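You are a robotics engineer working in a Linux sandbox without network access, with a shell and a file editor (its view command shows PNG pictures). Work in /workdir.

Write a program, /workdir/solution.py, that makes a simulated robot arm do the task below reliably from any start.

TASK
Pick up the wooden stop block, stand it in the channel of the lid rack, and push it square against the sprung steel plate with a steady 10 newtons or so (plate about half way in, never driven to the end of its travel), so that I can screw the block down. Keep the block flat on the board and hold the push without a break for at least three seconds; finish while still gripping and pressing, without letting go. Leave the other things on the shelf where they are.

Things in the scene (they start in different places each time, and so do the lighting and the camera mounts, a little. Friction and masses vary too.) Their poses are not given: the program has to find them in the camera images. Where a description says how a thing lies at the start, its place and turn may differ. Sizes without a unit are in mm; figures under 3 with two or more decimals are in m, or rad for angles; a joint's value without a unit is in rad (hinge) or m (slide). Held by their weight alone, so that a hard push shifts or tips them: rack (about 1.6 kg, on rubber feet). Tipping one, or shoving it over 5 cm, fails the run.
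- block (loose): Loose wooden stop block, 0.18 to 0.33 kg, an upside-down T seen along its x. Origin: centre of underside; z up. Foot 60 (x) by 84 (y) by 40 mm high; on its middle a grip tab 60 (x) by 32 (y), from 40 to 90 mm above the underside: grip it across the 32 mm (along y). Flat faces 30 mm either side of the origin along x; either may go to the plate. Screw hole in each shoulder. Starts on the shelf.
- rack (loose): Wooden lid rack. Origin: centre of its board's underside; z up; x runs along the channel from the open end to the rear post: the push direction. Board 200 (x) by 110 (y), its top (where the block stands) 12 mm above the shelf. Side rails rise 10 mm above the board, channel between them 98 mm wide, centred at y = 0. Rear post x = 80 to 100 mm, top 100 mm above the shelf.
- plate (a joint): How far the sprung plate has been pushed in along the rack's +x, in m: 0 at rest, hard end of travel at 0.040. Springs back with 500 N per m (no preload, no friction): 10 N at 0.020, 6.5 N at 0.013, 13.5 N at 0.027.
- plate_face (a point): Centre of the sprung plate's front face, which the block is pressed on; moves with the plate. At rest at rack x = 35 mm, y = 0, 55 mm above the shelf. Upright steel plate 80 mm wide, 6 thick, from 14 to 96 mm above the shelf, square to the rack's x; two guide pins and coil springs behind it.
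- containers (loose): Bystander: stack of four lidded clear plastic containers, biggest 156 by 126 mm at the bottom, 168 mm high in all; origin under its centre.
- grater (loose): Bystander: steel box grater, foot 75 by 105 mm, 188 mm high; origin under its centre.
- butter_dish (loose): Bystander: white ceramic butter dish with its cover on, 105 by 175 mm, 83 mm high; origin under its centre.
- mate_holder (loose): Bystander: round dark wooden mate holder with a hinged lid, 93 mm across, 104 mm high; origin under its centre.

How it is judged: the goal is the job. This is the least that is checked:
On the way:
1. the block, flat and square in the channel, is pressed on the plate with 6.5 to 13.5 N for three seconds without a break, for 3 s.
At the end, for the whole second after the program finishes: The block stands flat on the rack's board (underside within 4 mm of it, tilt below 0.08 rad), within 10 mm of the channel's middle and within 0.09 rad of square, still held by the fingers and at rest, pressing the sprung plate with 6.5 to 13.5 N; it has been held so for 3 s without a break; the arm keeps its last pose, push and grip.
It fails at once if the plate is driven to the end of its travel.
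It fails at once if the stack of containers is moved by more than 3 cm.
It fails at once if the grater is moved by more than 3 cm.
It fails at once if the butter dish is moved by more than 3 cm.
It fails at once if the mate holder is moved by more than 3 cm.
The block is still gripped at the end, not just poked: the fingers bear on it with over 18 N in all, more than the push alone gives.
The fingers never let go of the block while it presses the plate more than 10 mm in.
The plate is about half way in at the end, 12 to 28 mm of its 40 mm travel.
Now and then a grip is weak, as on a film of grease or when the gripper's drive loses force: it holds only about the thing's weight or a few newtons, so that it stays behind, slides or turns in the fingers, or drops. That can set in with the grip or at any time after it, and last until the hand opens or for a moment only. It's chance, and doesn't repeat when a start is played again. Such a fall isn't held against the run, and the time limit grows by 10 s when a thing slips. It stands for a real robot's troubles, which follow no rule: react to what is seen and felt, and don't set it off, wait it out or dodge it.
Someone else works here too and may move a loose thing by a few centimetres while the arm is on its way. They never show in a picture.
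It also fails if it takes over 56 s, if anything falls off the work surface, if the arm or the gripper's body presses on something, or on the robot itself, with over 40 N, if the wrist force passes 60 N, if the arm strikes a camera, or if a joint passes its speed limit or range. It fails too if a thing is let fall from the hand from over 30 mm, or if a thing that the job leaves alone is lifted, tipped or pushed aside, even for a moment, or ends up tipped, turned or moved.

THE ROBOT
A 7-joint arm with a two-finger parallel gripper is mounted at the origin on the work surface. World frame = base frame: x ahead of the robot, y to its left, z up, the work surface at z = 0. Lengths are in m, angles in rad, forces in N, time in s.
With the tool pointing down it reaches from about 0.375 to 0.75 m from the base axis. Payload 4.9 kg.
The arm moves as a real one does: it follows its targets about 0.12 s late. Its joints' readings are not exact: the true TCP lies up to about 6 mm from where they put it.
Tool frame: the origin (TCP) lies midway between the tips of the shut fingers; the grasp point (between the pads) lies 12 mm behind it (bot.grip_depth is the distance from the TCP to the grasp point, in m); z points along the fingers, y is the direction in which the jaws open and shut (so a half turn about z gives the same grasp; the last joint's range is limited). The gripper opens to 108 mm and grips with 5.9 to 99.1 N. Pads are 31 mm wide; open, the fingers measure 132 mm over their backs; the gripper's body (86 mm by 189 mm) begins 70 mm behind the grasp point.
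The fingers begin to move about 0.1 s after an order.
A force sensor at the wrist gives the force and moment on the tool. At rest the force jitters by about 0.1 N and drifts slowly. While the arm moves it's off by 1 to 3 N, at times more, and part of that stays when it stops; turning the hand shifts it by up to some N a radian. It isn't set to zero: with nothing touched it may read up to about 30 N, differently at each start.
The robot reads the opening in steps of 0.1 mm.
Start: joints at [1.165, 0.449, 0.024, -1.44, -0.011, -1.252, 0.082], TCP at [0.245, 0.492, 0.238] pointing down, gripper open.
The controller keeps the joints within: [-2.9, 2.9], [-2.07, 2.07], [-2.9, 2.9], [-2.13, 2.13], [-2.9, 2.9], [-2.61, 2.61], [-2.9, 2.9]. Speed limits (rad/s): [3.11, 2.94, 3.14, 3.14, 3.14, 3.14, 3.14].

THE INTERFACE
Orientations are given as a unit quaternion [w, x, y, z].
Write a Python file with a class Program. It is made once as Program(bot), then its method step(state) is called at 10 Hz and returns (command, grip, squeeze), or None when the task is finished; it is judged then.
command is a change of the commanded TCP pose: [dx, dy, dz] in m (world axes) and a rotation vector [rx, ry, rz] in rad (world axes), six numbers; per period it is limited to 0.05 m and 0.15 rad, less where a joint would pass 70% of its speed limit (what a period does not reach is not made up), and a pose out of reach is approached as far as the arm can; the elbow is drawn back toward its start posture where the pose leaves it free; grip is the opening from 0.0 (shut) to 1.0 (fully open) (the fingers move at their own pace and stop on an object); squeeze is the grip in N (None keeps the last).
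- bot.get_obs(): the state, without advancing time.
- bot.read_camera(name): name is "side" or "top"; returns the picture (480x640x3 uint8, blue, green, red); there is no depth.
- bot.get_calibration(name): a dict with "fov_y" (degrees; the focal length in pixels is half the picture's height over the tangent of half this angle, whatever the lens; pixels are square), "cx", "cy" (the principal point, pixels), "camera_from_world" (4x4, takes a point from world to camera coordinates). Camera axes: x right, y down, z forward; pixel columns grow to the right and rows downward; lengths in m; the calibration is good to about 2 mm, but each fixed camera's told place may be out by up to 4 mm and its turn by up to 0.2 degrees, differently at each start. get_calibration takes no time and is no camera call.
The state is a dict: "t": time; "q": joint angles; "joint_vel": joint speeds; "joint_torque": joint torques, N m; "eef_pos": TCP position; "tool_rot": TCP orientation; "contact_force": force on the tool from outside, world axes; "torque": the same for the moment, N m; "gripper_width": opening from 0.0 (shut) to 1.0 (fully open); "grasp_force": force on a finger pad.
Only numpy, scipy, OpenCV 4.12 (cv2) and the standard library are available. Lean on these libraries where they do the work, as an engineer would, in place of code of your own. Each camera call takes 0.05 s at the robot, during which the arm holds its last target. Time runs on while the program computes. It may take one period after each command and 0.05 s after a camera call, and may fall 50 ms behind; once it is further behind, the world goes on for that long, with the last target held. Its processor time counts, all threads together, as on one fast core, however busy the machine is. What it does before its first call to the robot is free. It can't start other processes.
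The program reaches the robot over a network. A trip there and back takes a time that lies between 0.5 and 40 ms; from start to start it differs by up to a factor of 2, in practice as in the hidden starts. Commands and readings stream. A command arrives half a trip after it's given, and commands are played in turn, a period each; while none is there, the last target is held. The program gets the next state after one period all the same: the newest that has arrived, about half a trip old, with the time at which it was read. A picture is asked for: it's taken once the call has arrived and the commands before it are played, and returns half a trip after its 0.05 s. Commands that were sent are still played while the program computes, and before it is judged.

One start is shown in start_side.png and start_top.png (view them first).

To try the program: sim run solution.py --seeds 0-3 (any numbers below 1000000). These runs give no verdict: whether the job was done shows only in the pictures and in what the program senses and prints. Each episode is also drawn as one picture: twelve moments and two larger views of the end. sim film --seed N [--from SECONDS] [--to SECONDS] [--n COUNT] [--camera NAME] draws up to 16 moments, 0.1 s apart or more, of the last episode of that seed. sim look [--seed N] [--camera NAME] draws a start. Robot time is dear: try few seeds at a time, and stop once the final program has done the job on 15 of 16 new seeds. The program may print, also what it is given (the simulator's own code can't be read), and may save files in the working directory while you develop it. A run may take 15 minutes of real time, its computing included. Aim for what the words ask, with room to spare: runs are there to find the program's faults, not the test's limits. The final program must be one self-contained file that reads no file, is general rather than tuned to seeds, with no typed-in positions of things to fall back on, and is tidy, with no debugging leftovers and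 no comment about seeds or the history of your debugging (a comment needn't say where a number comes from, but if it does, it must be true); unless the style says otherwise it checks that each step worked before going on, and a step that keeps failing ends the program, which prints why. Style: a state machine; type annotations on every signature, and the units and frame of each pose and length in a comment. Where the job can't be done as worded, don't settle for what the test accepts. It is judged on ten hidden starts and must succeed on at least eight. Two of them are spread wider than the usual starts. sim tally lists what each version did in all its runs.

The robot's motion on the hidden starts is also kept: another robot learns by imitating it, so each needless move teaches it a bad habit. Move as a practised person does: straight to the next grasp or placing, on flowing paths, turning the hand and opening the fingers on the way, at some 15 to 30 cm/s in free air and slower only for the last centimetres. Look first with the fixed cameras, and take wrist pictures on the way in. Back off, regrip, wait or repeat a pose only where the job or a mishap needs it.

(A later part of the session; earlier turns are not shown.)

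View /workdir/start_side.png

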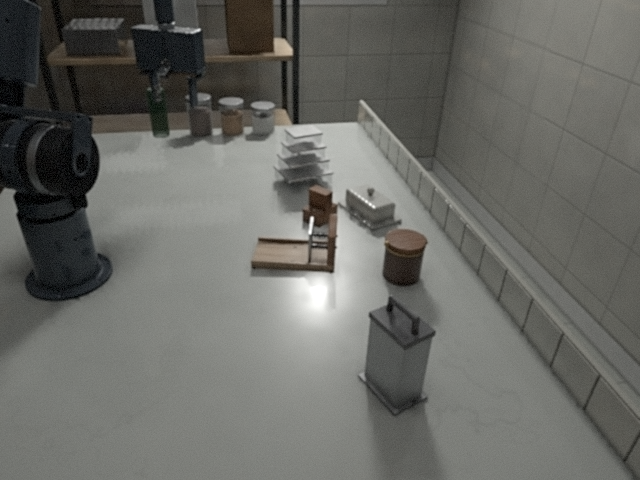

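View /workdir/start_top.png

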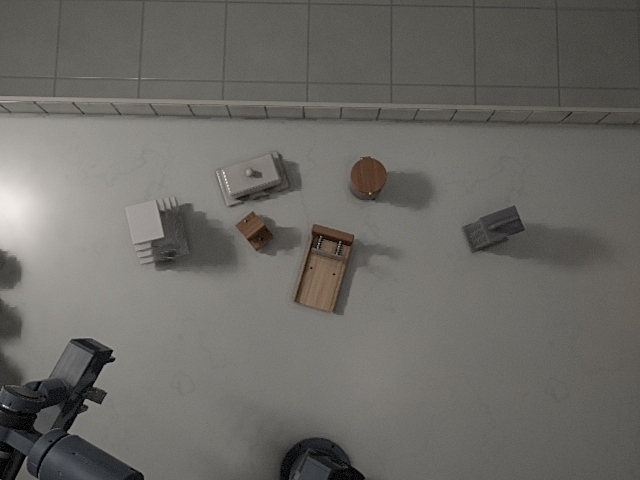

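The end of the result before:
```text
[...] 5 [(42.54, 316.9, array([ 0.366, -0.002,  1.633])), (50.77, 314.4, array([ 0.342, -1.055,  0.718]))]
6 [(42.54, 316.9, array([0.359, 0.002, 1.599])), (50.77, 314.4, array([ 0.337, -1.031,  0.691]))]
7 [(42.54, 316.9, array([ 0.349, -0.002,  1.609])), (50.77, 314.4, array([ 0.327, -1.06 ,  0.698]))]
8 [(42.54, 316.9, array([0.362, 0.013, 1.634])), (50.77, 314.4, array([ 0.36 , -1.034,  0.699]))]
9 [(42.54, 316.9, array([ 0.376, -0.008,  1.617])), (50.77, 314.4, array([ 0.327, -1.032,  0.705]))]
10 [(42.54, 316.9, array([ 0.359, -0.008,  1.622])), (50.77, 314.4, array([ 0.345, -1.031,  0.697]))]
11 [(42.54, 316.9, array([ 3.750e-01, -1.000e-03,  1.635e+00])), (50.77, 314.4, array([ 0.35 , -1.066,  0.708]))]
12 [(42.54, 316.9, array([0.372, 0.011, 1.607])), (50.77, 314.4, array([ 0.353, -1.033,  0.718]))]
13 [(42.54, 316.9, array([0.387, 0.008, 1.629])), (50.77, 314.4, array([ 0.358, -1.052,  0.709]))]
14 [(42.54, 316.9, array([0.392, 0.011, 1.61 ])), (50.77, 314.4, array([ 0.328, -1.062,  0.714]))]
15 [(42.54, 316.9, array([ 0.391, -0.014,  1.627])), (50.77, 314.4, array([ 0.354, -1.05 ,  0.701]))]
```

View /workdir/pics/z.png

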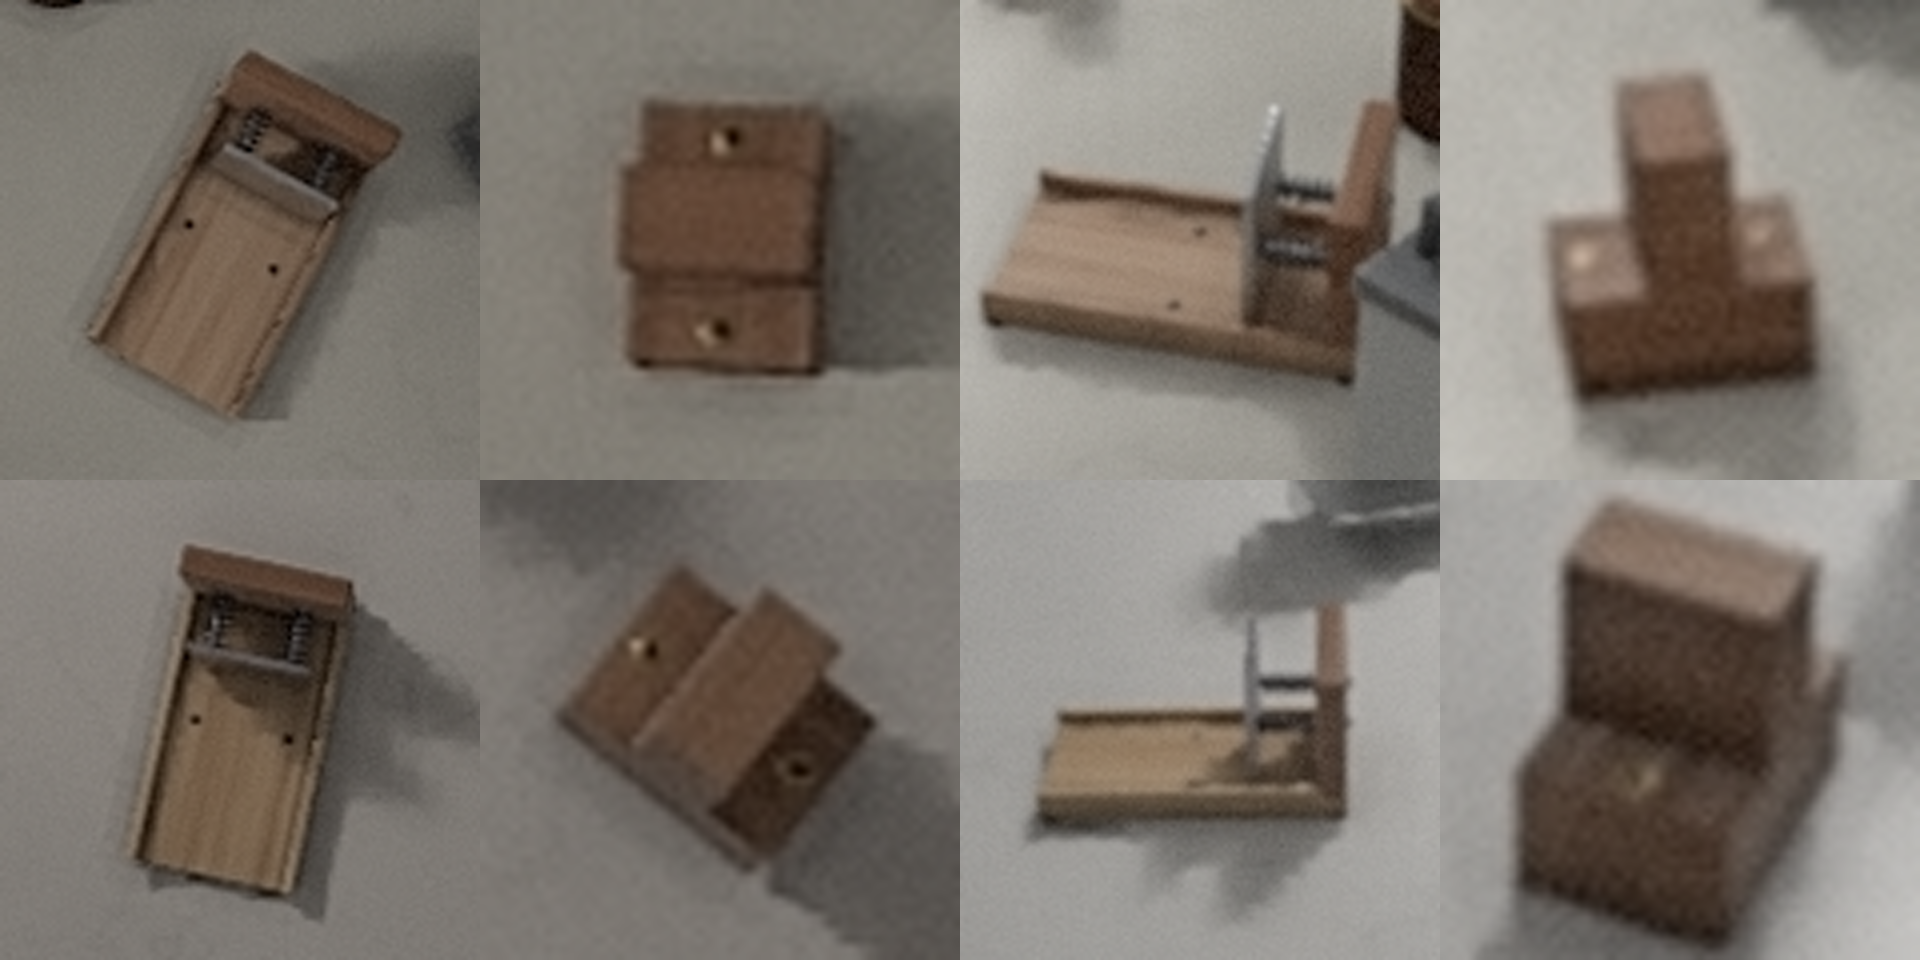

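```bash
cd /workdir; cat > dev/z2.py <<'E'
import pickle,cv2,numpy as np
def L(i): return pickle.load(open(f'data/{i}.pkl','rb'))
rows=[]
for i in (2,8,10):
  d=L(i);r=[]
  for c in('top','side'):
    im=d[c][0].astype(np.float32)
    m=np.median(im[200:400,150:450].reshape(-1,3),0)
    w=im/m*m.mean()
    ch=w[...,2]-w[...,0]
    print(i,c,m,np.std(ch[380:400,200:220]))
    r.append(np.clip(ch*4+40,0,255))
  r.append(np.clip(ch/(w.mean(2)+10)*400+40,0,255))
  rows.append(np.hstack(r))
cv2.imwrite('pics/z.png',np.vstack(rows))
# straightness of the backsplash edge
for i in (0,3,4,10):
  d=L(i);g=np.mean(d['top'],axis=(0,3)).astype(np.float32);g=cv2.blur(g,(15,1))
  gy=np.gradient(g,axis=0);xs=np.arange(10,630,10)
  y=70+np.argmax(gy[70:140,320]);pts={}
  for rng in (range(320,630,5),range(320,8,-5)):
    yy=y
    for x in rng:
      yy=yy-1+np.argmax(gy[yy-1:yy+2,x]);a,b,c=gy[yy-1:yy+2,x];pts[x]=yy+.5*(a-c)/(a-2*b+c)
  X=np.array(list(pts));Y=np.array(list(pts.values()));p=np.polyfit((X-317)/616,(Y-250.7)/616,2);print(p,'k1~',p[0]/p[2],np.std(np.polyval(p,(X-317)/616)*616+250.7-Y))
E
python3 dev/z2.py
```

View /workdir/pics/z.png

```text
2 top [112. 118. 127.] 0.49508038
2 side [141. 144. 150.] 0.48408133
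8 top [118. 125. 132.] 0.5883863
8 side [123. 128. 132.] 0.57251316
10 top [116. 122. 124.] 0.49948066
10 side [150. 155. 156.] 0.4849178
[ 1.97803573e-04  1.45149889e-02 -2.35960823e-01] k1~ -0.0008382898921886642 0.060164313234645474
[-2.33538553e-04  1.20903238e-02 -2.48022320e-01] k1~ 0.0009416029715568412 0.06755004346208028
[-1.22061689e-04 -2.36157492e-02 -2.21677316e-01] k1~ 0.000550627781990954 0.05615286292157574
[ 2.41219408e-05 -3.58982208e-02 -2.31088369e-01] k1~ -0.00010438405391564283 0.05237472131575208
[ WARN:0@0.061] global loadsave.cpp:1063 imwrite_ Unsupported depth image for selected encoder is fallbacked to CV_8U.
```

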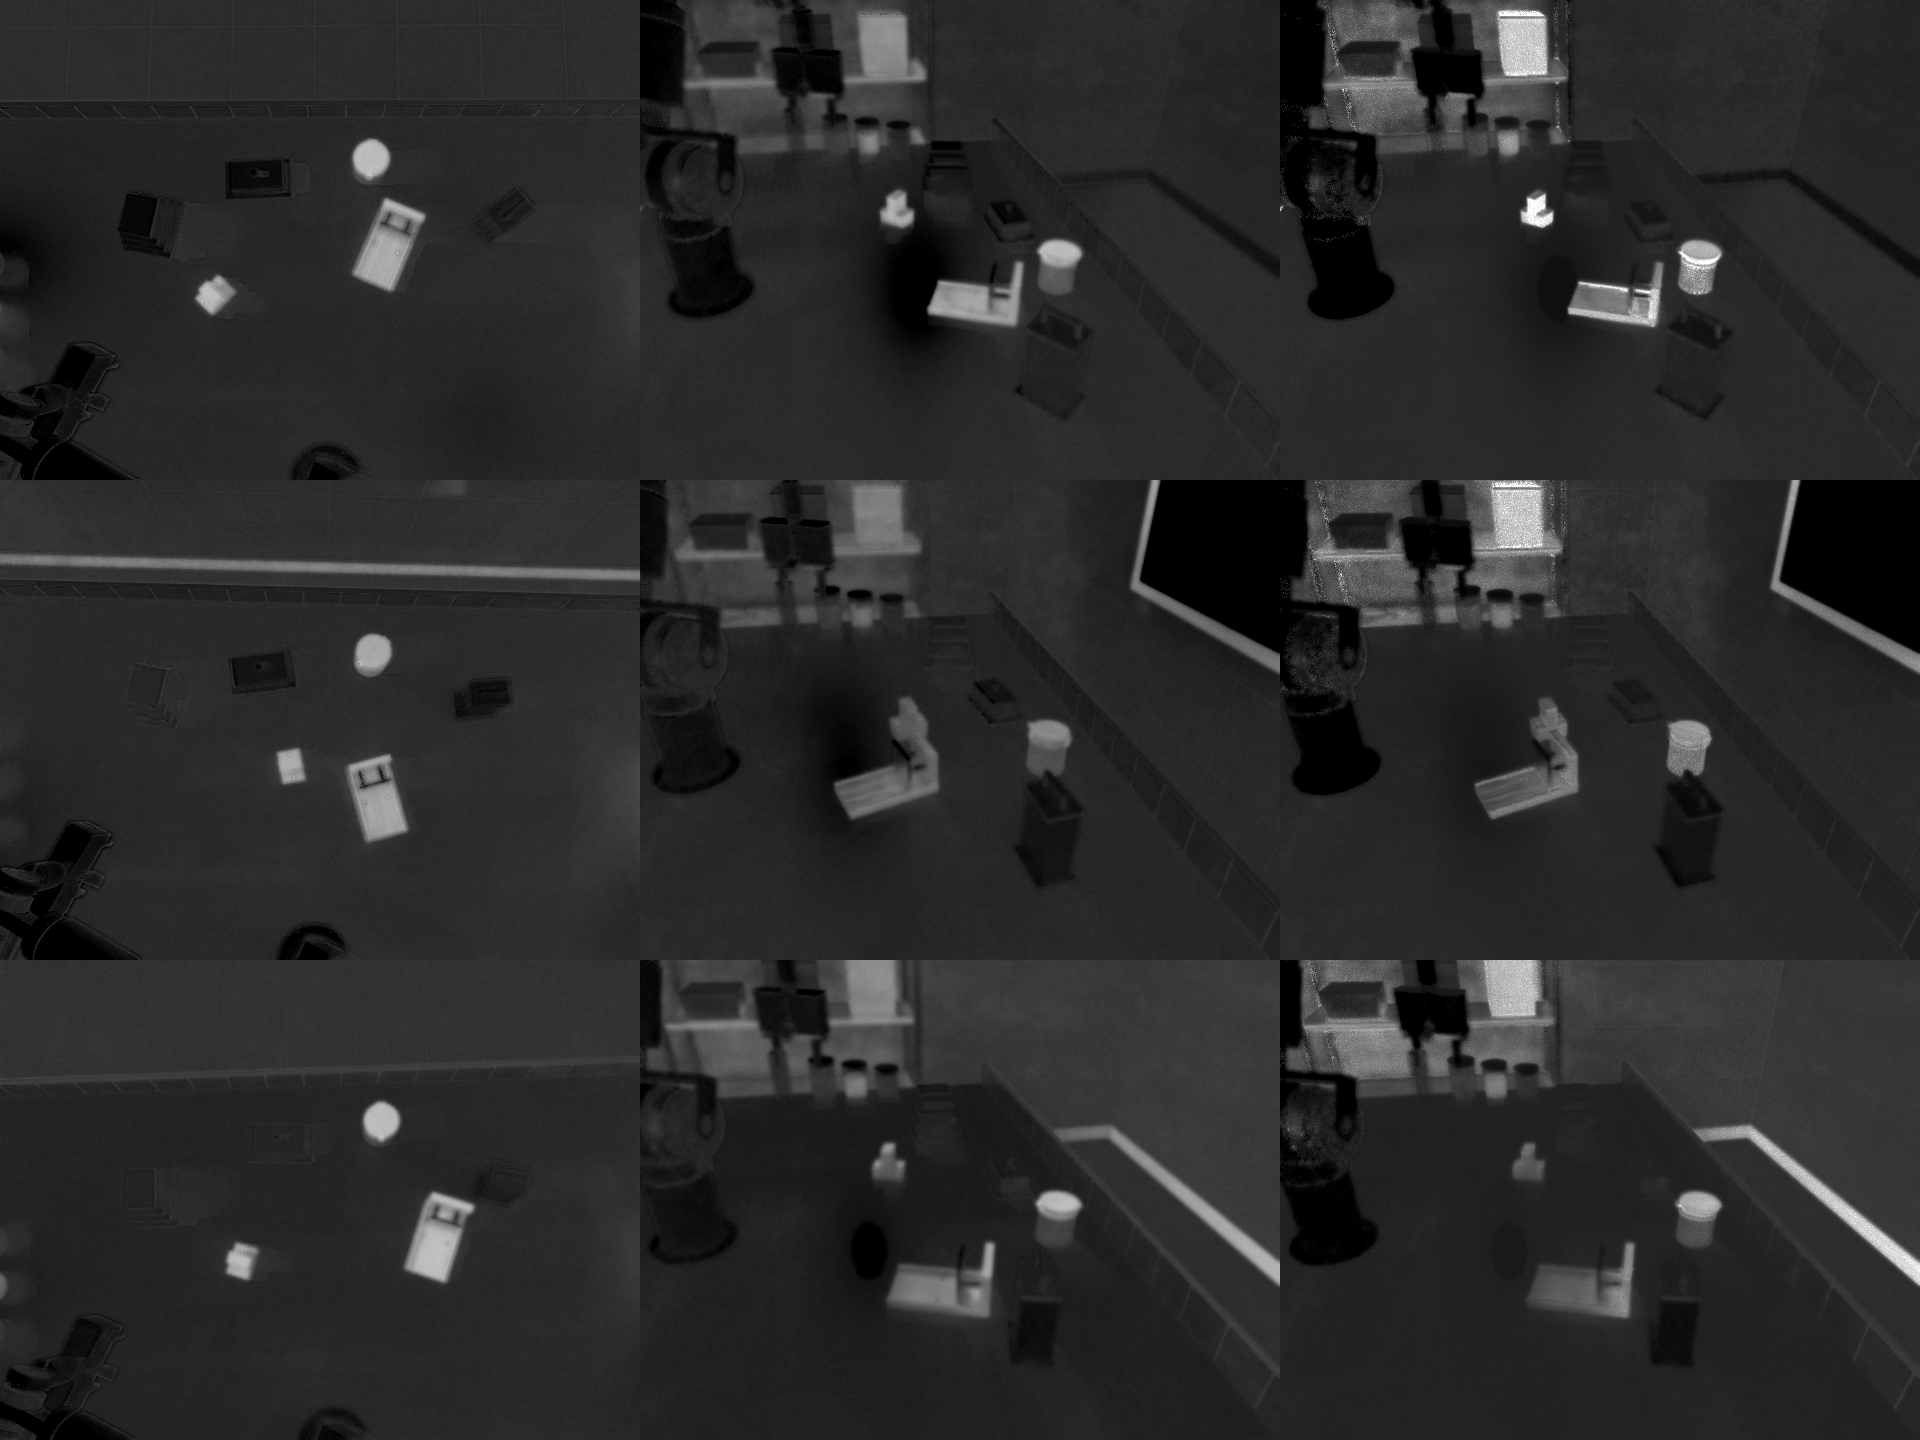

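```bash
cd /workdir; cat > dev/vis.py <<'E'
from __future__ import annotations

import itertools
from dataclasses import dataclass, replace
from enum import Enum, auto
from typing import Any, Callable, Optional, Sequence

import cv2
import numpy as np
from scipy.interpolate import BSpline
from scipy.ndimage import gaussian_filter1d
from scipy.optimize import least_squares
from scipy.spatial.transform import Rotation

Array = np.ndarray


def wrap(angle: float, period: float = 2 * np.pi) -> float:
    """The angle (rad) brought within half a period of zero."""
    return (angle + period / 2) % period - period / 2


@dataclass(frozen=True)
class Pose:
    """Pose of a thing or of the hand in the world frame."""
    pos: Array          # m
    yaw: float          # rad, about the world's z
    pitch: float = 0.0  # rad, then about its own y
    roll: float = 0.0   # rad, then about its own x

    @property
    def rot(self) -> Array:
        return Rotation.from_euler("ZYX", [self.yaw, self.pitch, self.roll]).as_matrix()

    def to_world(self, points: Any) -> Array:
        """Points from the own frame to the world frame (m)."""
        return np.asarray(points) @ self.rot.T + self.pos

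    def to_local(self, points: Any) -> Array:
        """Points from the world frame to the own frame (m)."""
        return (np.asarray(points) - self.pos) @ self.rot


class Shape:
    """A union of boxes, each given as (x0, x1, y0, y1, z0, z1) in mm in the thing's frame."""

    def __init__(self, wood: Sequence[tuple], other: Sequence[tuple] = ()) -> None:
        boxes = np.array([*wood, *other], float).reshape(-1, 3, 2) / 1000
        self.low, self.high = boxes[..., 0], boxes[..., 1]  # m, own frame
        self.is_wood = np.arange(len(boxes)) < len(wood)
        self.corners = np.array([list(itertools.product(*box)) for box in boxes])
        points, tangents = [], []
        for corners in self.corners[self.is_wood]:
            for a, b in itertools.combinations(corners, 2):
                if np.count_nonzero(a != b) == 1:
                    length = np.linalg.norm(b - a)
                    for s in np.linspace(0.004, length - 0.004, int(length / 0.006) - 1 if length > 0.012 else 0):
                        points.append(a + (b - a) * s / length)
                        tangents.append((b - a) / length)
        self.edge_points, self.edge_tangents = np.array(points), np.array(tangents)  # m, own frame


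BLOCK = Shape(wood=[(-30, 30, -42, 42, 0, 40), (-30, 30, -16, 16, 40, 90)])
RACK = Shape(wood=[(-100, 100, -55, 55, 2, 12), (-100, 80, -55, -49, 12, 22), (-100, 80, 49, 55, 12, 22),
                   (80, 100, -55, 55, 12, 100)],
             other=[(35, 41, -40, 40, 14, 96), (41, 80, -34, -18, 47, 63), (41, 80, 18, 34, 47, 63)])
Body = tuple[Shape, Pose]


class Camera:
    """A fixed pinhole camera."""

    def __init__(self, calibration: dict) -> None:
        focal = 240 / np.tan(np.radians(calibration["fov_y"]) / 2)
        inner = np.array([[focal, 0, calibration["cx"]], [0, focal, calibration["cy"]], [0, 0, 1]])
        outer = np.asarray(calibration["camera_from_world"])
        self.matrix = inner @ outer[:3, :3]
        self.centre = -outer[:3, :3].T @ outer[:3, 3]  # m, world

    def project(self, points: Array) -> Array:
        """Pixels of world points (m)."""
        scaled = (points - self.centre) @ self.matrix.T
        return scaled[..., :2] / scaled[..., 2:]

    def rays(self, pixels: Array) -> Array:
        """Unit directions (world) of the lines of sight through pixels."""
        rays = np.insert(pixels, 2, 1.0, axis=-1) @ np.linalg.inv(self.matrix).T
        return rays / np.linalg.norm(rays, axis=-1, keepdims=True)

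    def on_plane(self, pixels: Array, height: float) -> Array:
        """World points (m) seen at pixels, if they lie at that height (m)."""
        rays = self.rays(np.asarray(pixels, float))
        return self.centre + rays * (height - self.centre[2]) / rays[..., 2:]


class View:
    """One picture, reduced to how much redder than the work surface each pixel is."""

    def __init__(self, camera: Camera, picture: Array) -> None:
        self.camera = camera
        colour = picture.astype(np.float32)
        surface = np.median(colour[200:400:4, 150:450:4].reshape(-1, 3), axis=0)
        self.colour = colour * (128 / surface)
        self.redness = self.colour[..., 2] - self.colour[..., 0]
        self.wood = self.redness > 11

    def silhouette(self, bodies: Sequence[Body], wood_only: bool = False) -> Array:
        """Mask of the pixels that the bodies cover."""
        mask = np.zeros(self.wood.shape, np.uint8)
        for shape, pose in bodies:
            corners = shape.corners[shape.is_wood] if wood_only else shape.corners
            for box in self.camera.project(pose.to_world(corners)):
                cv2.fillConvexPoly(mask, cv2.convexHull(np.int32(box * 16)), 1, shift=4)
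        return mask


def first_hit(camera: Camera, pixels: Array, body: Body) -> tuple[Array, Array]:
    """Distance (m, inf for a miss) at which each pixel's ray meets the body, and whether on wood."""
    shape, pose = body
    origin, rays = pose.to_local(camera.centre), (camera.rays(pixels) @ pose.rot)[:, None] + 1e-12
    a, b = (shape.low - origin) / rays, (shape.high - origin) / rays
    enter, leave = np.minimum(a, b).max(axis=2), np.maximum(a, b).min(axis=2)
    distance = np.where(enter < leave, enter, np.inf)
    return distance.min(axis=1), shape.is_wood[distance.argmin(axis=1)] & (enter < leave).any(axis=1)


def search(view: View, shape: Shape, near: Pose, radius: float, yaws: Array,
           others: Sequence[Body]) -> tuple[float, Pose]:
    """Best match (score up to 1) of the shape's silhouette within radius (m) of a pose, over yaws (rad)."""
    evidence = np.where(view.wood, 1, -1).astype(np.float32)
    evidence[view.silhouette(others) > 0] = 0
    camera, pad = view.camera, 160
    evidence = cv2.copyMakeBorder(evidence, pad, pad, pad, pad, cv2.BORDER_CONSTANT)
    anchor = camera.project(near.pos)
    reach = int(np.abs(camera.project(near.pos + [radius, 0, 0]) - anchor).max()) + 1
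    best = (-np.inf, near)
    for yaw in yaws:
        body = (shape, replace(near, yaw=float(yaw)))
        inside = view.silhouette([body], wood_only=True)
        x, y, w, h = cv2.boundingRect(inside)
        x, y, w, h = max(x - 4, 0), max(y - 4, 0), w + 8, h + 8
        inside = inside[y:y + h, x:x + w]
        rim = cv2.dilate(inside, np.ones((9, 9), np.uint8)) - inside
        template = inside.astype(np.float32) - rim
        if not shape.is_wood.all():
            steel = np.zeros_like(inside)
            for box in camera.project(body[1].to_world(shape.corners[~shape.is_wood])):
                cv2.fillConvexPoly(steel, cv2.convexHull(np.int32((box - (x, y)) * 16)), 1, shift=4)
            template[steel > 0] = -1
        window = evidence[pad + y - reach:pad + y + h + reach, pad + x - reach:pad + x + w + reach]
        _, peak, _, at = cv2.minMaxLoc(cv2.matchTemplate(window, template, cv2.TM_CCORR))
        score = peak / max(np.abs(template).sum(), 1)
        if score > best[0]:
            best = (score, replace(body[1], pos=camera.on_plane(anchor + at - reach, near.pos[2])))
    return best


def find_outline(view: View, body: Body, others: Sequence[Body], reach: int) -> tuple[Array, Array, Array, int]:
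    """Match the body's outline to the wood's edges within reach (pixels).

    Returns the matched points (m, body frame), their outward normals and found places (pixels),
    and the number of outline points that should have been in sight."""
    shape, pose = body
    camera = view.camera
    world = pose.to_world(shape.edge_points)
    pixels = camera.project(world)
    along = camera.project(pose.to_world(shape.edge_points + 0.001 * shape.edge_tangents)) - pixels
    normals = along[:, ::-1] * [1, -1] / np.linalg.norm(along, axis=1, keepdims=True)
    normals[np.isfinite(first_hit(camera, pixels + 0.1 * normals, body)[0])] *= -1
    index = np.flatnonzero(np.isinf(first_hit(camera, pixels + 0.1 * normals, body)[0]))
    pixels, normals = pixels[index], normals[index]
    inner, outer = pixels - 2 * normals, pixels + 2.5 * normals
    depth, clear = first_hit(camera, inner, body)
    clear &= np.isinf(first_hit(camera, outer, body)[0])
    for other in others:
        clear &= first_hit(camera, inner, other)[0] > depth - 0.002
        distance, on_wood = first_hit(camera, outer, other)
        clear &= ~on_wood & (distance > depth)
    index, pixels, normals = index[clear], pixels[clear], normals[clear]
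    if not len(index):
        return np.empty((0, 3)), normals, pixels, 0
    steps = np.arange(-reach - 2, reach + 2.01, 0.25)
    probes = (pixels[:, None] + steps[:, None] * normals[:, None]).astype(np.float32)
    profile = cv2.remap(view.redness, probes, None, cv2.INTER_LINEAR)
    fall = -4 * gaussian_filter1d(profile, 2.5, axis=1, order=1, mode="nearest")
    peak = 8 + fall[:, 8:-8].argmax(axis=1)
    rows = np.arange(len(peak))
    before, at, after = (fall[rows, peak + k] for k in (-1, 0, 1))
    found = (at > 2.5) & (at >= before) & (at >= after) & (profile[rows, peak + 8] < 0.6 * profile[rows, peak - 8])
    offset = steps[peak] + 0.125 * (after - before) / np.maximum(2 * at - before - after, 1e-6)
    places = pixels + offset[:, None] * normals
    return shape.edge_points[index[found]], normals[found], places[found], len(index)


@dataclass(frozen=True)
class Fit:
    """Result of fitting a shape to pictures."""
    pose: Pose
    matched: int   # outline points that lie on an edge of the wood
    share: float   # the same, as a share of those that should be in sight


def refine(views: Sequence[View], shape: Shape, start: Pose, others: Sequence[Body],
           free: Sequence[int] = (0, 1, 3)) -> Fit:
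    """Fit the outline to the pictures, varying the free ones of (x, y, z, yaw, pitch)."""
    def varied(change: Array) -> Pose:
        full = np.zeros(5)
        full[list(free)] = change
        return Pose(start.pos + full[:3] / 1000, start.yaw + full[3] / 50, start.pitch + full[4] / 50, start.roll)

    def misfit(change: Array) -> Array:
        pose = varied(change)
        gaps = [((view.camera.project(pose.to_world(points)) - places) * normals).sum(axis=1)
                for view, (points, normals, places, _) in zip(views, outlines)]
        return np.concatenate([*gaps, 0.02 * change])

    change = np.zeros(len(free))
    for reach, scale in ((5, 1.5), (3, 0.6), (2, 0.4)):
        outlines = [find_outline(view, (shape, varied(change)), others, reach) for view in views]
        result = least_squares(misfit, change, loss="cauchy", f_scale=scale, xtol=1e-2, ftol=1e-2, max_nfev=12)
        change = result.x
    matched = int((np.abs(result.fun[:-len(free)]) < 0.9).sum())
    return Fit(varied(change), matched, matched / max(sum(outline[3] for outline in outlines), 1))


def survey(view: View, shape: Shape, yaws: Array, others: Sequence[Body]) -> list[tuple[float, Pose]]:
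    """Matches of the shape on each patch of wood within the arm's reach, best first."""
    wood = cv2.morphologyEx(np.uint8(view.wood & (view.silhouette(others) == 0)), cv2.MORPH_OPEN, np.ones((5, 5)))
    _, _, stats, centres = cv2.connectedComponentsWithStats(wood)
    matches = []
    for (_, _, width, height, area), centre in zip(stats[1:], centres[1:]):
        place = view.camera.on_plane(centre, 0.03) * [1, 1, 0]
        pixel = np.linalg.norm(view.camera.on_plane(centre + 1, 0.03)[:2] - place[:2]) / np.sqrt(2)  # m
        size = (shape.high - shape.low)[0]
        if 0.25 < np.hypot(*place[:2]) < 0.9 and place[0] > 0.1 and area * pixel ** 2 > 0.4 * size[0] * size[1]:
            radius = np.clip((max(width, height) * pixel - size[:2].max()) / 2, 0, 0.12) + 0.02
            matches.append(search(view, shape, Pose(place, 0.0), radius, yaws, others))
    return sorted(matches, key=lambda match: -match[0])
E
cat > dev/t1.py <<'E'
import sys,pickle,time;sys.path.insert(0,'dev')
from vis import *
cv2.setNumThreads(1)
np.set_printoptions(precision=1,suppress=True,linewidth=200)
res={}
for i in range(16):
    d=pickle.load(open(f'data/{i}.pkl','rb'))
    t0=time.process_time()
    V=[View(Camera(d['cal_'+c]),d[c][0]) for c in('top','side')]
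    t1=time.process_time()
    m=survey(V[0],RACK,np.radians(np.arange(0,360,10)),[]);r=m[0][1]
    m2=survey(V[0],BLOCK,np.radians(np.arange(0,180,15)),[(RACK,r)]);b=m2[0][1]
    t2=time.process_time()
    rt=refine(V[:1],RACK,r,[(BLOCK,b)]);rs=refine(V[1:],RACK,rt.pose,[(BLOCK,b)])
    bt=refine(V[:1],BLOCK,b,[(RACK,rt.pose)]);bs=refine(V[1:],BLOCK,bt.pose,[(RACK,rs.pose)])
    t3=time.process_time()
    print(i,'ms',np.array([t1-t0,t2-t1,t3-t2])*1e3,[round(x[0],2) for x in m],[round(x[0],2) for x in m2])
    for n,a,c in(('rack',rt,rs),('block',bt,bs)):
        print('   ',n,a.pose.pos[:2]*1e3,round(np.degrees(wrap(a.pose.yaw)),1),'side-top',(c.pose.pos-a.pose.pos)[:2]*1e3,round(np.degrees(c.pose.yaw-a.pose.yaw),1),a.matched,round(a.share,2),c.matched,round(c.share,2))
    for vi,sh,f in((0,RACK,rt),(1,RACK,rs),(0,BLOCK,bt),(1,BLOCK,bs)):
        p,n,pl,_=find_outline(V[vi],(sh,f.pose),[],2)
        e=((pl-V[vi].camera.project(f.pose.to_world(p)))*n).sum(1)
        for pp,ee in zip(p,e):
            k=np.flatnonzero((sh.edge_points==pp).all(1))[0];t=np.abs(sh.edge_tangents[k])>0
            key=(vi,sh is RACK,tuple('*' if tt else int(round(x*1e3)) for x,tt in zip(pp,t)))
            res.setdefault(key,[]).append(ee)
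for k in sorted(res,key=str):
    if len(res[k])>20: print(k,len(res[k]),round(np.median(res[k]),2),round(np.std(res[k]),2))
E
OMP_NUM_THREADS=1 python3 dev/t1.py
```

```text
0 ms [ 7.6 73.6 30.6] [np.float32(0.78), np.float32(0.34)] [np.float32(0.93), np.float32(0.7)]
    rack [ 540.9 -240. ] -27.4 side-top [ 1.4 -4.4] -0.3 99 0.81 75 0.69
    block [526.4 123.2] 88.4 side-top [-2.1 -1.7] -3.8 60 1.0 56 0.77
1 ms [ 6.7 42.6 35. ] [np.float32(0.76)] [np.float32(0.9), np.float32(0.73)]
    rack [534.  233.6] 25.3 side-top [ 3.1 -7.9] 0.8 99 0.81 85 0.79
    block [ 639.9 -117.9] 40.3 side-top [-2.  -6.6] 5.7 37 0.63 41 0.63
2 ms [ 5.5 69.9 32.8] [np.float32(0.73), np.float32(0.32)] [np.float32(0.95), np.float32(0.72)]
    rack [ 586.6 -157.8] -22.1 side-top [5.5 4.2] -0.7 179 0.78 137 0.94
    block [464.4 286.2] 46.2 side-top [3.8 2.6] 10.7 60 1.0 50 0.76
3 ms [ 4.1 41.4 30.4] [np.float32(0.71)] [np.float32(0.88), np.float32(0.72)]
    rack [526.1 262.9] 4.0 side-top [ 2.7 -0.4] 1.8 93 0.77 61 0.55
    block [ 538.  -234.3] 10.1 side-top [0.3 5.5] -5.7 40 0.67 31 0.51
4 ms [ 3.4 43.6 30.3] [np.float32(0.77)] [np.float32(0.92), np.float32(0.75)]
    rack [ 555.2 -236.2] -23.4 side-top [ 0.1 -4. ] -0.8 95 0.78 93 0.63
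    block [466.3 164.3] 31.1 side-top [-0.4 -3.6] -4.2 43 0.72 36 0.57
5 ms [ 3.3 66.1 30.3] [np.float32(0.83), np.float32(0.34)] [np.float32(0.87), np.float32(0.71)]
    rack [469.2  89.5] -13.1 side-top [-2.4  1.1] 1.0 79 0.58 135 0.9
    block [ 601.1 -259.1] 140.2 side-top [1.9 3.7] 3.4 75 0.97 40 0.66
6 ms [ 3.2 42.2 30.1] [np.float32(0.77)] [np.float32(0.87), np.float32(0.73)]
    rack [ 518.1 -179. ] -6.2 side-top [-1.4  7.6] -1.3 90 0.74 94 0.85
    block [526.2 162.6] 127.8 side-top [ 0.6 10. ] -0.4 91 0.96 30 0.47
7 ms [ 3.5 66.1 29.7] [np.float32(0.75), np.float32(0.35)] [np.float32(0.89), np.float32(0.71)]
    rack [434.6 173.9] -16.5 side-top [-1.9  3.6] 1.6 90 0.76 77 0.69
    block [ 541.  -133.5] 114.5 side-top [-4.1  2.4] -8.9 39 0.65 42 0.65
8 ms [ 3.8 65.6 28.1] [np.float32(0.81), np.float32(0.34)] [np.float32(0.93), np.float32(0.7)]
    rack [ 411.  -160.2] 16.8 side-top [-0.4  0.8] -0.4 69 0.58 77 0.75
    block [491.3  68.5] 102.2 side-top [-1.2 -6.6] -4.3 100 1.0 49 0.84
9 ms [ 4.7 67.2 29.1] [np.float32(0.77), np.float32(0.34)] [np.float32(0.93), np.float32(0.72)]
    rack [540.5 282.7] 17.4 side-top [-9.4 -4. ] -1.3 71 0.59 81 0.74
    block [ 462.7 -221.7] 58.7 side-top [-8.  -3.4] 4.1 45 0.75 42 0.64
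10 ms [ 3.8 40.3 28.9] [np.float32(0.78)] [np.float32(0.91), np.float32(0.74)]
    rack [ 504.1 -280.1] -19.5 side-top [5.2 2.9] -0.4 86 0.71 77 0.51
    block [462.5 225.2] 71.0 side-top [ 2.4 -1.3] 4.0 53 0.82 39 0.56
11 ms [ 3.4 43.7 30.3] [np.float32(0.74)] [np.float32(0.95), np.float32(0.74)]
    rack [ 581.2 -183.2] -27.2 side-top [6.2 0.1] 0.2 148 0.68 65 0.6
    block [479.7 160.5] -1.1 side-top [3.9 2.8] -1.6 60 1.0 43 0.67
12 ms [ 3.8 40.6 28.6] [np.float32(0.88)] [np.float32(0.89), np.float32(0.74)]
    rack [422.9 211.9] -18.8 side-top [-3.1 -5.4] 1.1 100 0.84 103 0.94
    block [541. -54.] 54.3 side-top [-1.6 -1.7] 6.2 61 0.98 44 0.67
13 ms [ 3.3 40.1 31.8] [np.float32(0.79)] [np.float32(0.87), np.float32(0.74)]
    rack [500.5 111.1] -12.4 side-top [-5.1 -5.1] 0.4 81 0.58 105 0.83
    block [574.7 -77.6] 169.8 side-top [-5.9 -3. ] -1.9 57 0.76 51 0.85
14 ms [ 4.5 41.7 29.6] [np.float32(0.81)] [np.float32(0.9), np.float32(0.72)]
    rack [597.8 281.5] 20.8 side-top [-3.5 -8.1] 0.3 75 0.62 86 0.8
    block [ 658.5 -122.5] 13.9 side-top [-3.4 -0.1] -4.3 35 0.58 33 0.53
15 ms [ 3.7 39.9 29.4] [np.float32(0.79)] [np.float32(0.86), np.float32(0.73)]
    rack [ 479.6 -173.2] -26.1 side-top [ 2.  -1.4] -0.3 81 0.66 90 0.85
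    block [472.  177.1] 22.3 side-top [ 1.4 -5.7] -4.5 50 0.83 46 0.73
(0, False, ('*', -42, 0)) 53 -0.08 0.26
(0, False, ('*', -42, 40)) 107 -0.33 0.66
(0, False, ('*', 42, 0)) 81 -0.2 0.4
(0, False, ('*', 42, 40)) 63 -0.19 0.24
(0, False, (-30, '*', 0)) 132 -0.31 0.63
(0, False, (-30, '*', 40)) 64 -0.11 0.44
(0, False, (-30, '*', 90)) 24 -0.24 0.27
(0, False, (-30, -16, '*')) 28 -0.11 0.23
(0, False, (-30, -42, '*')) 46 -0.22 0.55
(0, False, (-30, 16, '*')) 29 -0.34 0.45
(0, False, (-30, 42, '*')) 46 -0.34 0.31
(0, False, (30, '*', 0)) 43 -0.67 0.65
(0, False, (30, '*', 40)) 84 -0.11 0.25
(0, False, (30, '*', 90)) 48 -0.24 0.3
(0, False, (30, -16, '*')) 32 -0.18 0.25
(0, False, (30, -42, '*')) 35 -0.2 0.42
(0, False, (30, 16, '*')) 56 -0.21 0.17
(0, False, (30, 42, '*')) 47 -0.22 0.48
(0, True, ('*', -55, 2)) 240 0.46 0.77
(0, True, ('*', -55, 22)) 208 0.29 0.63
(0, True, ('*', 55, 12)) 104 0.01 0.54
(0, True, ('*', 55, 2)) 232 0.65 0.9
(0, True, ('*', 55, 22)) 266 0.37 0.78
(0, True, (-100, '*', 12)) 79 0.26 0.59
(0, True, (-100, '*', 2)) 220 0.09 0.48
(0, True, (100, '*', 100)) 272 0.04 0.31
(0, True, (100, -55, '*')) 88 -0.39 0.63
(0, True, (100, 55, '*')) 103 -0.53 0.57
(0, True, (80, -55, '*')) 92 -0.76 0.61
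(0, True, (80, 55, '*')) 96 -1.09 0.75
(1, False, ('*', -16, 90)) 50 -0.79 0.58
(1, False, ('*', -42, 0)) 57 -0.6 0.61
(1, False, ('*', -42, 40)) 30 -0.34 0.55
(1, False, ('*', 16, 90)) 81 -0.31 0.56
(1, False, ('*', 42, 0)) 53 -0.29 0.5
(1, False, ('*', 42, 40)) 47 -0.3 0.58
(1, False, (-30, '*', 0)) 131 -0.46 0.68
(1, False, (-30, -42, '*')) 23 -0.53 0.62
(1, False, (-30, 16, '*')) 36 -0.47 0.54
(1, False, (-30, 42, '*')) 49 -0.35 0.4
(1, False, (30, '*', 40)) 67 -0.46 0.64
(1, False, (30, '*', 90)) 54 -0.58 0.61
(1, False, (30, -16, '*')) 68 -0.31 0.42
(1, False, (30, -42, '*')) 47 -0.27 0.38
(1, False, (30, 16, '*')) 41 -0.41 0.42
(1, False, (30, 42, '*')) 29 -0.18 0.45
(1, True, ('*', -55, 2)) 449 -0.19 0.4
(1, True, ('*', 55, 100)) 24 -0.71 0.51
(1, True, ('*', 55, 22)) 313 -0.48 0.43
(1, True, (-100, '*', 12)) 145 -0.28 0.51
(1, True, (-100, '*', 2)) 86 -0.66 0.49
(1, True, (100, '*', 100)) 108 -0.23 0.59
(1, True, (100, '*', 12)) 118 -0.11 0.27
(1, True, (100, '*', 2)) 113 -0.18 0.37
(1, True, (100, -55, '*')) 81 -0.56 0.46
(1, True, (100, 55, '*')) 108 -0.32 0.66
(1, True, (80, '*', 100)) 121 -0.66 0.48
(1, True, (80, 55, '*')) 22 -1.33 0.42
```

```bash
cd /workdir; sed -i 's/xtol=1e-2, ftol=1e-2, max_nfev=12/x_scale=5.0, ftol=1e-4, max_nfev=15/' dev/vis.py
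cat >> dev/t1.py <<'E'
E
cat > dev/draw.py <<'E'
from vis import *
def tile(view,body,others=(),size=480,r=None,col=False):
    sh,pose=body
    c=view.camera.project(pose.to_world(sh.corners.reshape(-1,3)));lo,hi=c.min(0),c.max(0);m=(lo+hi)/2;r=r or (hi-lo).max()/2+8
    s=size/2/r;M=np.array([[s,0,size/2-s*m[0]],[0,s,size/2-s*m[1]]])
    im=np.clip(view.colour*1.3,0,255) if col else cv2.cvtColor(np.clip(view.redness*4+40,0,255),cv2.COLOR_GRAY2BGR)
    im=cv2.warpAffine(np.uint8(im),M,(size,size),flags=cv2.INTER_CUBIC)
    T=lambda p:tuple(int(x) for x in np.round(M[:,:2]@p+M[:,2]))
    for p in view.camera.project(pose.to_world(sh.edge_points)): cv2.circle(im,T(p),1,(0,255,0),-1)
    for o in others:
        for box in view.camera.project(o[1].to_world(o[0].corners[~o[0].is_wood])):
            cv2.polylines(im,[cv2.convexHull(np.int32([T(p) for p in box]))],True,(255,200,0),1)
    for p in find_outline(view,body,others,2)[2]: cv2.circle(im,T(p),2,(0,0,255),-1)
    return im
E
python3 - <<'E'
s=open('/workdir/dev/t1.py').read()
s=s.replace("res={}","res={};rows=[]\nfrom draw import tile").replace("    for vi,sh,f in","    if i in(2,7,9): rows.append(np.hstack([tile(V[0],(RACK,rt.pose)),tile(V[1],(RACK,rs.pose)),tile(V[0],(BLOCK,bt.pose)),tile(V[1],(BLOCK,bs.pose))]))\n    for vi,sh,f in")
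s+="cv2.imwrite('pics/z.png',np.vstack(rows))\n"
open('/workdir/dev/t1.py','w').write(s)
E
OMP_NUM_THREADS=1 python3 dev/t1.py | head -48
```

View /workdir/pics/z.png

```text
0 ms [ 7.4 66.3 31. ] [np.float32(0.78), np.float32(0.34)] [np.float32(0.93), np.float32(0.7)]
    rack [ 540.9 -240. ] -27.4 side-top [ 1.4 -4.4] -0.3 100 0.82 75 0.69
    block [526.4 123.1] 88.4 side-top [-2.1 -1.8] -3.8 60 1.0 56 0.77
1 ms [ 7.1 40.  31.6] [np.float32(0.76)] [np.float32(0.9), np.float32(0.73)]
    rack [534.  233.7] 25.3 side-top [ 3.1 -8.1] 0.8 100 0.82 85 0.79
    block [ 640.1 -118.1] 40.2 side-top [-2.2 -6.4] 5.8 36 0.61 43 0.66
2 ms [ 5.2 63.5 31.6] [np.float32(0.73), np.float32(0.32)] [np.float32(0.95), np.float32(0.72)]
    rack [ 586.6 -157.8] -22.1 side-top [5.5 4.1] -0.7 181 0.79 139 0.95
    block [464.3 286.2] 46.2 side-top [3.8 2.7] 10.7 60 1.0 50 0.76
3 ms [ 4.2 38.7 31.3] [np.float32(0.71)] [np.float32(0.88), np.float32(0.72)]
    rack [526.1 262.9] 3.9 side-top [ 2.7 -0.2] 1.7 91 0.75 65 0.59
    block [ 538.  -234.3] 10.1 side-top [0.2 5.1] -5.9 40 0.67 30 0.49
4 ms [ 3.5 38.9 34.5] [np.float32(0.77)] [np.float32(0.92), np.float32(0.75)]
    rack [ 555.1 -236.5] -23.7 side-top [ 2.4 -4.7] 0.9 86 0.7 81 0.73
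    block [466.3 164.4] 31.0 side-top [-0.6 -3.7] -3.8 44 0.73 35 0.56
5 ms [ 3.5 62.1 30.5] [np.float32(0.83), np.float32(0.34)] [np.float32(0.87), np.float32(0.71)]
    rack [469.2  89.4] -13.1 side-top [-2.3  1.1] 1.0 78 0.57 134 0.89
    block [ 601.1 -259.1] 140.2 side-top [1.9 3.7] 3.3 75 0.97 39 0.64
6 ms [ 3.8 38.6 33.1] [np.float32(0.77)] [np.float32(0.87), np.float32(0.73)]
    rack [ 518.1 -179.1] -6.2 side-top [-1.5  7.8] -1.3 94 0.78 95 0.86
    block [526.2 162.6] 127.8 side-top [-0.3  5.5] -12.3 90 0.95 36 0.55
7 ms [ 4.1 63.9 31. ] [np.float32(0.75), np.float32(0.35)] [np.float32(0.89), np.float32(0.71)]
    rack [434.6 173.9] -16.5 side-top [-1.8  3.7] 1.6 89 0.75 78 0.7
    block [ 541.  -133.6] 114.7 side-top [-4.1  2.4] -8.9 38 0.63 43 0.66
8 ms [ 5.6 61.7 30.3] [np.float32(0.81), np.float32(0.34)] [np.float32(0.93), np.float32(0.7)]
    rack [ 411.  -160.2] 16.8 side-top [-1.   0.6] -0.3 66 0.55 77 0.75
    block [491.3  68.5] 102.2 side-top [-1.3 -6.8] -4.4 100 1.0 49 0.84
9 ms [ 3.9 63.4 34.5] [np.float32(0.77), np.float32(0.34)] [np.float32(0.93), np.float32(0.72)]
    rack [540.4 282.8] 17.5 side-top [-7.8 -2.5] -1.3 70 0.58 78 0.72
    block [ 462.8 -221.3] 57.9 side-top [-8.  -3.8] 4.9 41 0.68 43 0.65
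10 ms [ 5.4 39.3 31.1] [np.float32(0.78)] [np.float32(0.91), np.float32(0.74)]
    rack [ 503.9 -280.8] -19.2 side-top [5.5 3.8] -0.8 89 0.74 76 0.51
    block [462.5 225.3] 70.9 side-top [ 2.5 -1.3] 4.1 53 0.82 39 0.56
11 ms [ 4.  39.5 30.9] [np.float32(0.74)] [np.float32(0.95), np.float32(0.74)]
    rack [ 581.2 -183.2] -27.2 side-top [6.2 0.1] 0.1 148 0.68 65 0.6
    block [479.7 160.5] -1.0 side-top [3.8 2.7] -1.6 60 1.0 43 0.67
12 ms [ 5.3 39.7 28.6] [np.float32(0.88)] [np.float32(0.89), np.float32(0.74)]
    rack [422.9 211.9] -18.8 side-top [-3.1 -5.3] 1.1 98 0.82 103 0.94
    block [541. -54.] 54.3 side-top [-1.6 -1.5] 6.3 61 0.98 43 0.65
13 ms [ 4.3 38.4 32.2] [np.float32(0.79)] [np.float32(0.87), np.float32(0.74)]
    rack [500.6 111.1] -12.5 side-top [-5.1 -5.1] 0.4 81 0.58 105 0.83
    block [574.7 -77.6] 169.8 side-top [-5.9 -3.1] -1.8 57 0.76 52 0.87
14 ms [ 3.8 39.6 29.5] [np.float32(0.81)] [np.float32(0.9), np.float32(0.72)]
    rack [597.7 281.5] 20.7 side-top [-3.6 -8.1] 0.5 75 0.62 86 0.8
    block [ 658.5 -122.5] 14.0 side-top [-3.4 -0.2] -4.4 35 0.58 33 0.53
15 ms [ 4.2 38.8 30.6] [np.float32(0.79)] [np.float32(0.86), np.float32(0.73)]
    rack [ 479.6 -173.2] -26.1 side-top [ 2.1 -1.3] -0.3 81 0.66 91 0.86
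    block [472.1 177.1] 22.3 side-top [ 1.3 -5.7] -4.4 50 0.83 46 0.73
```

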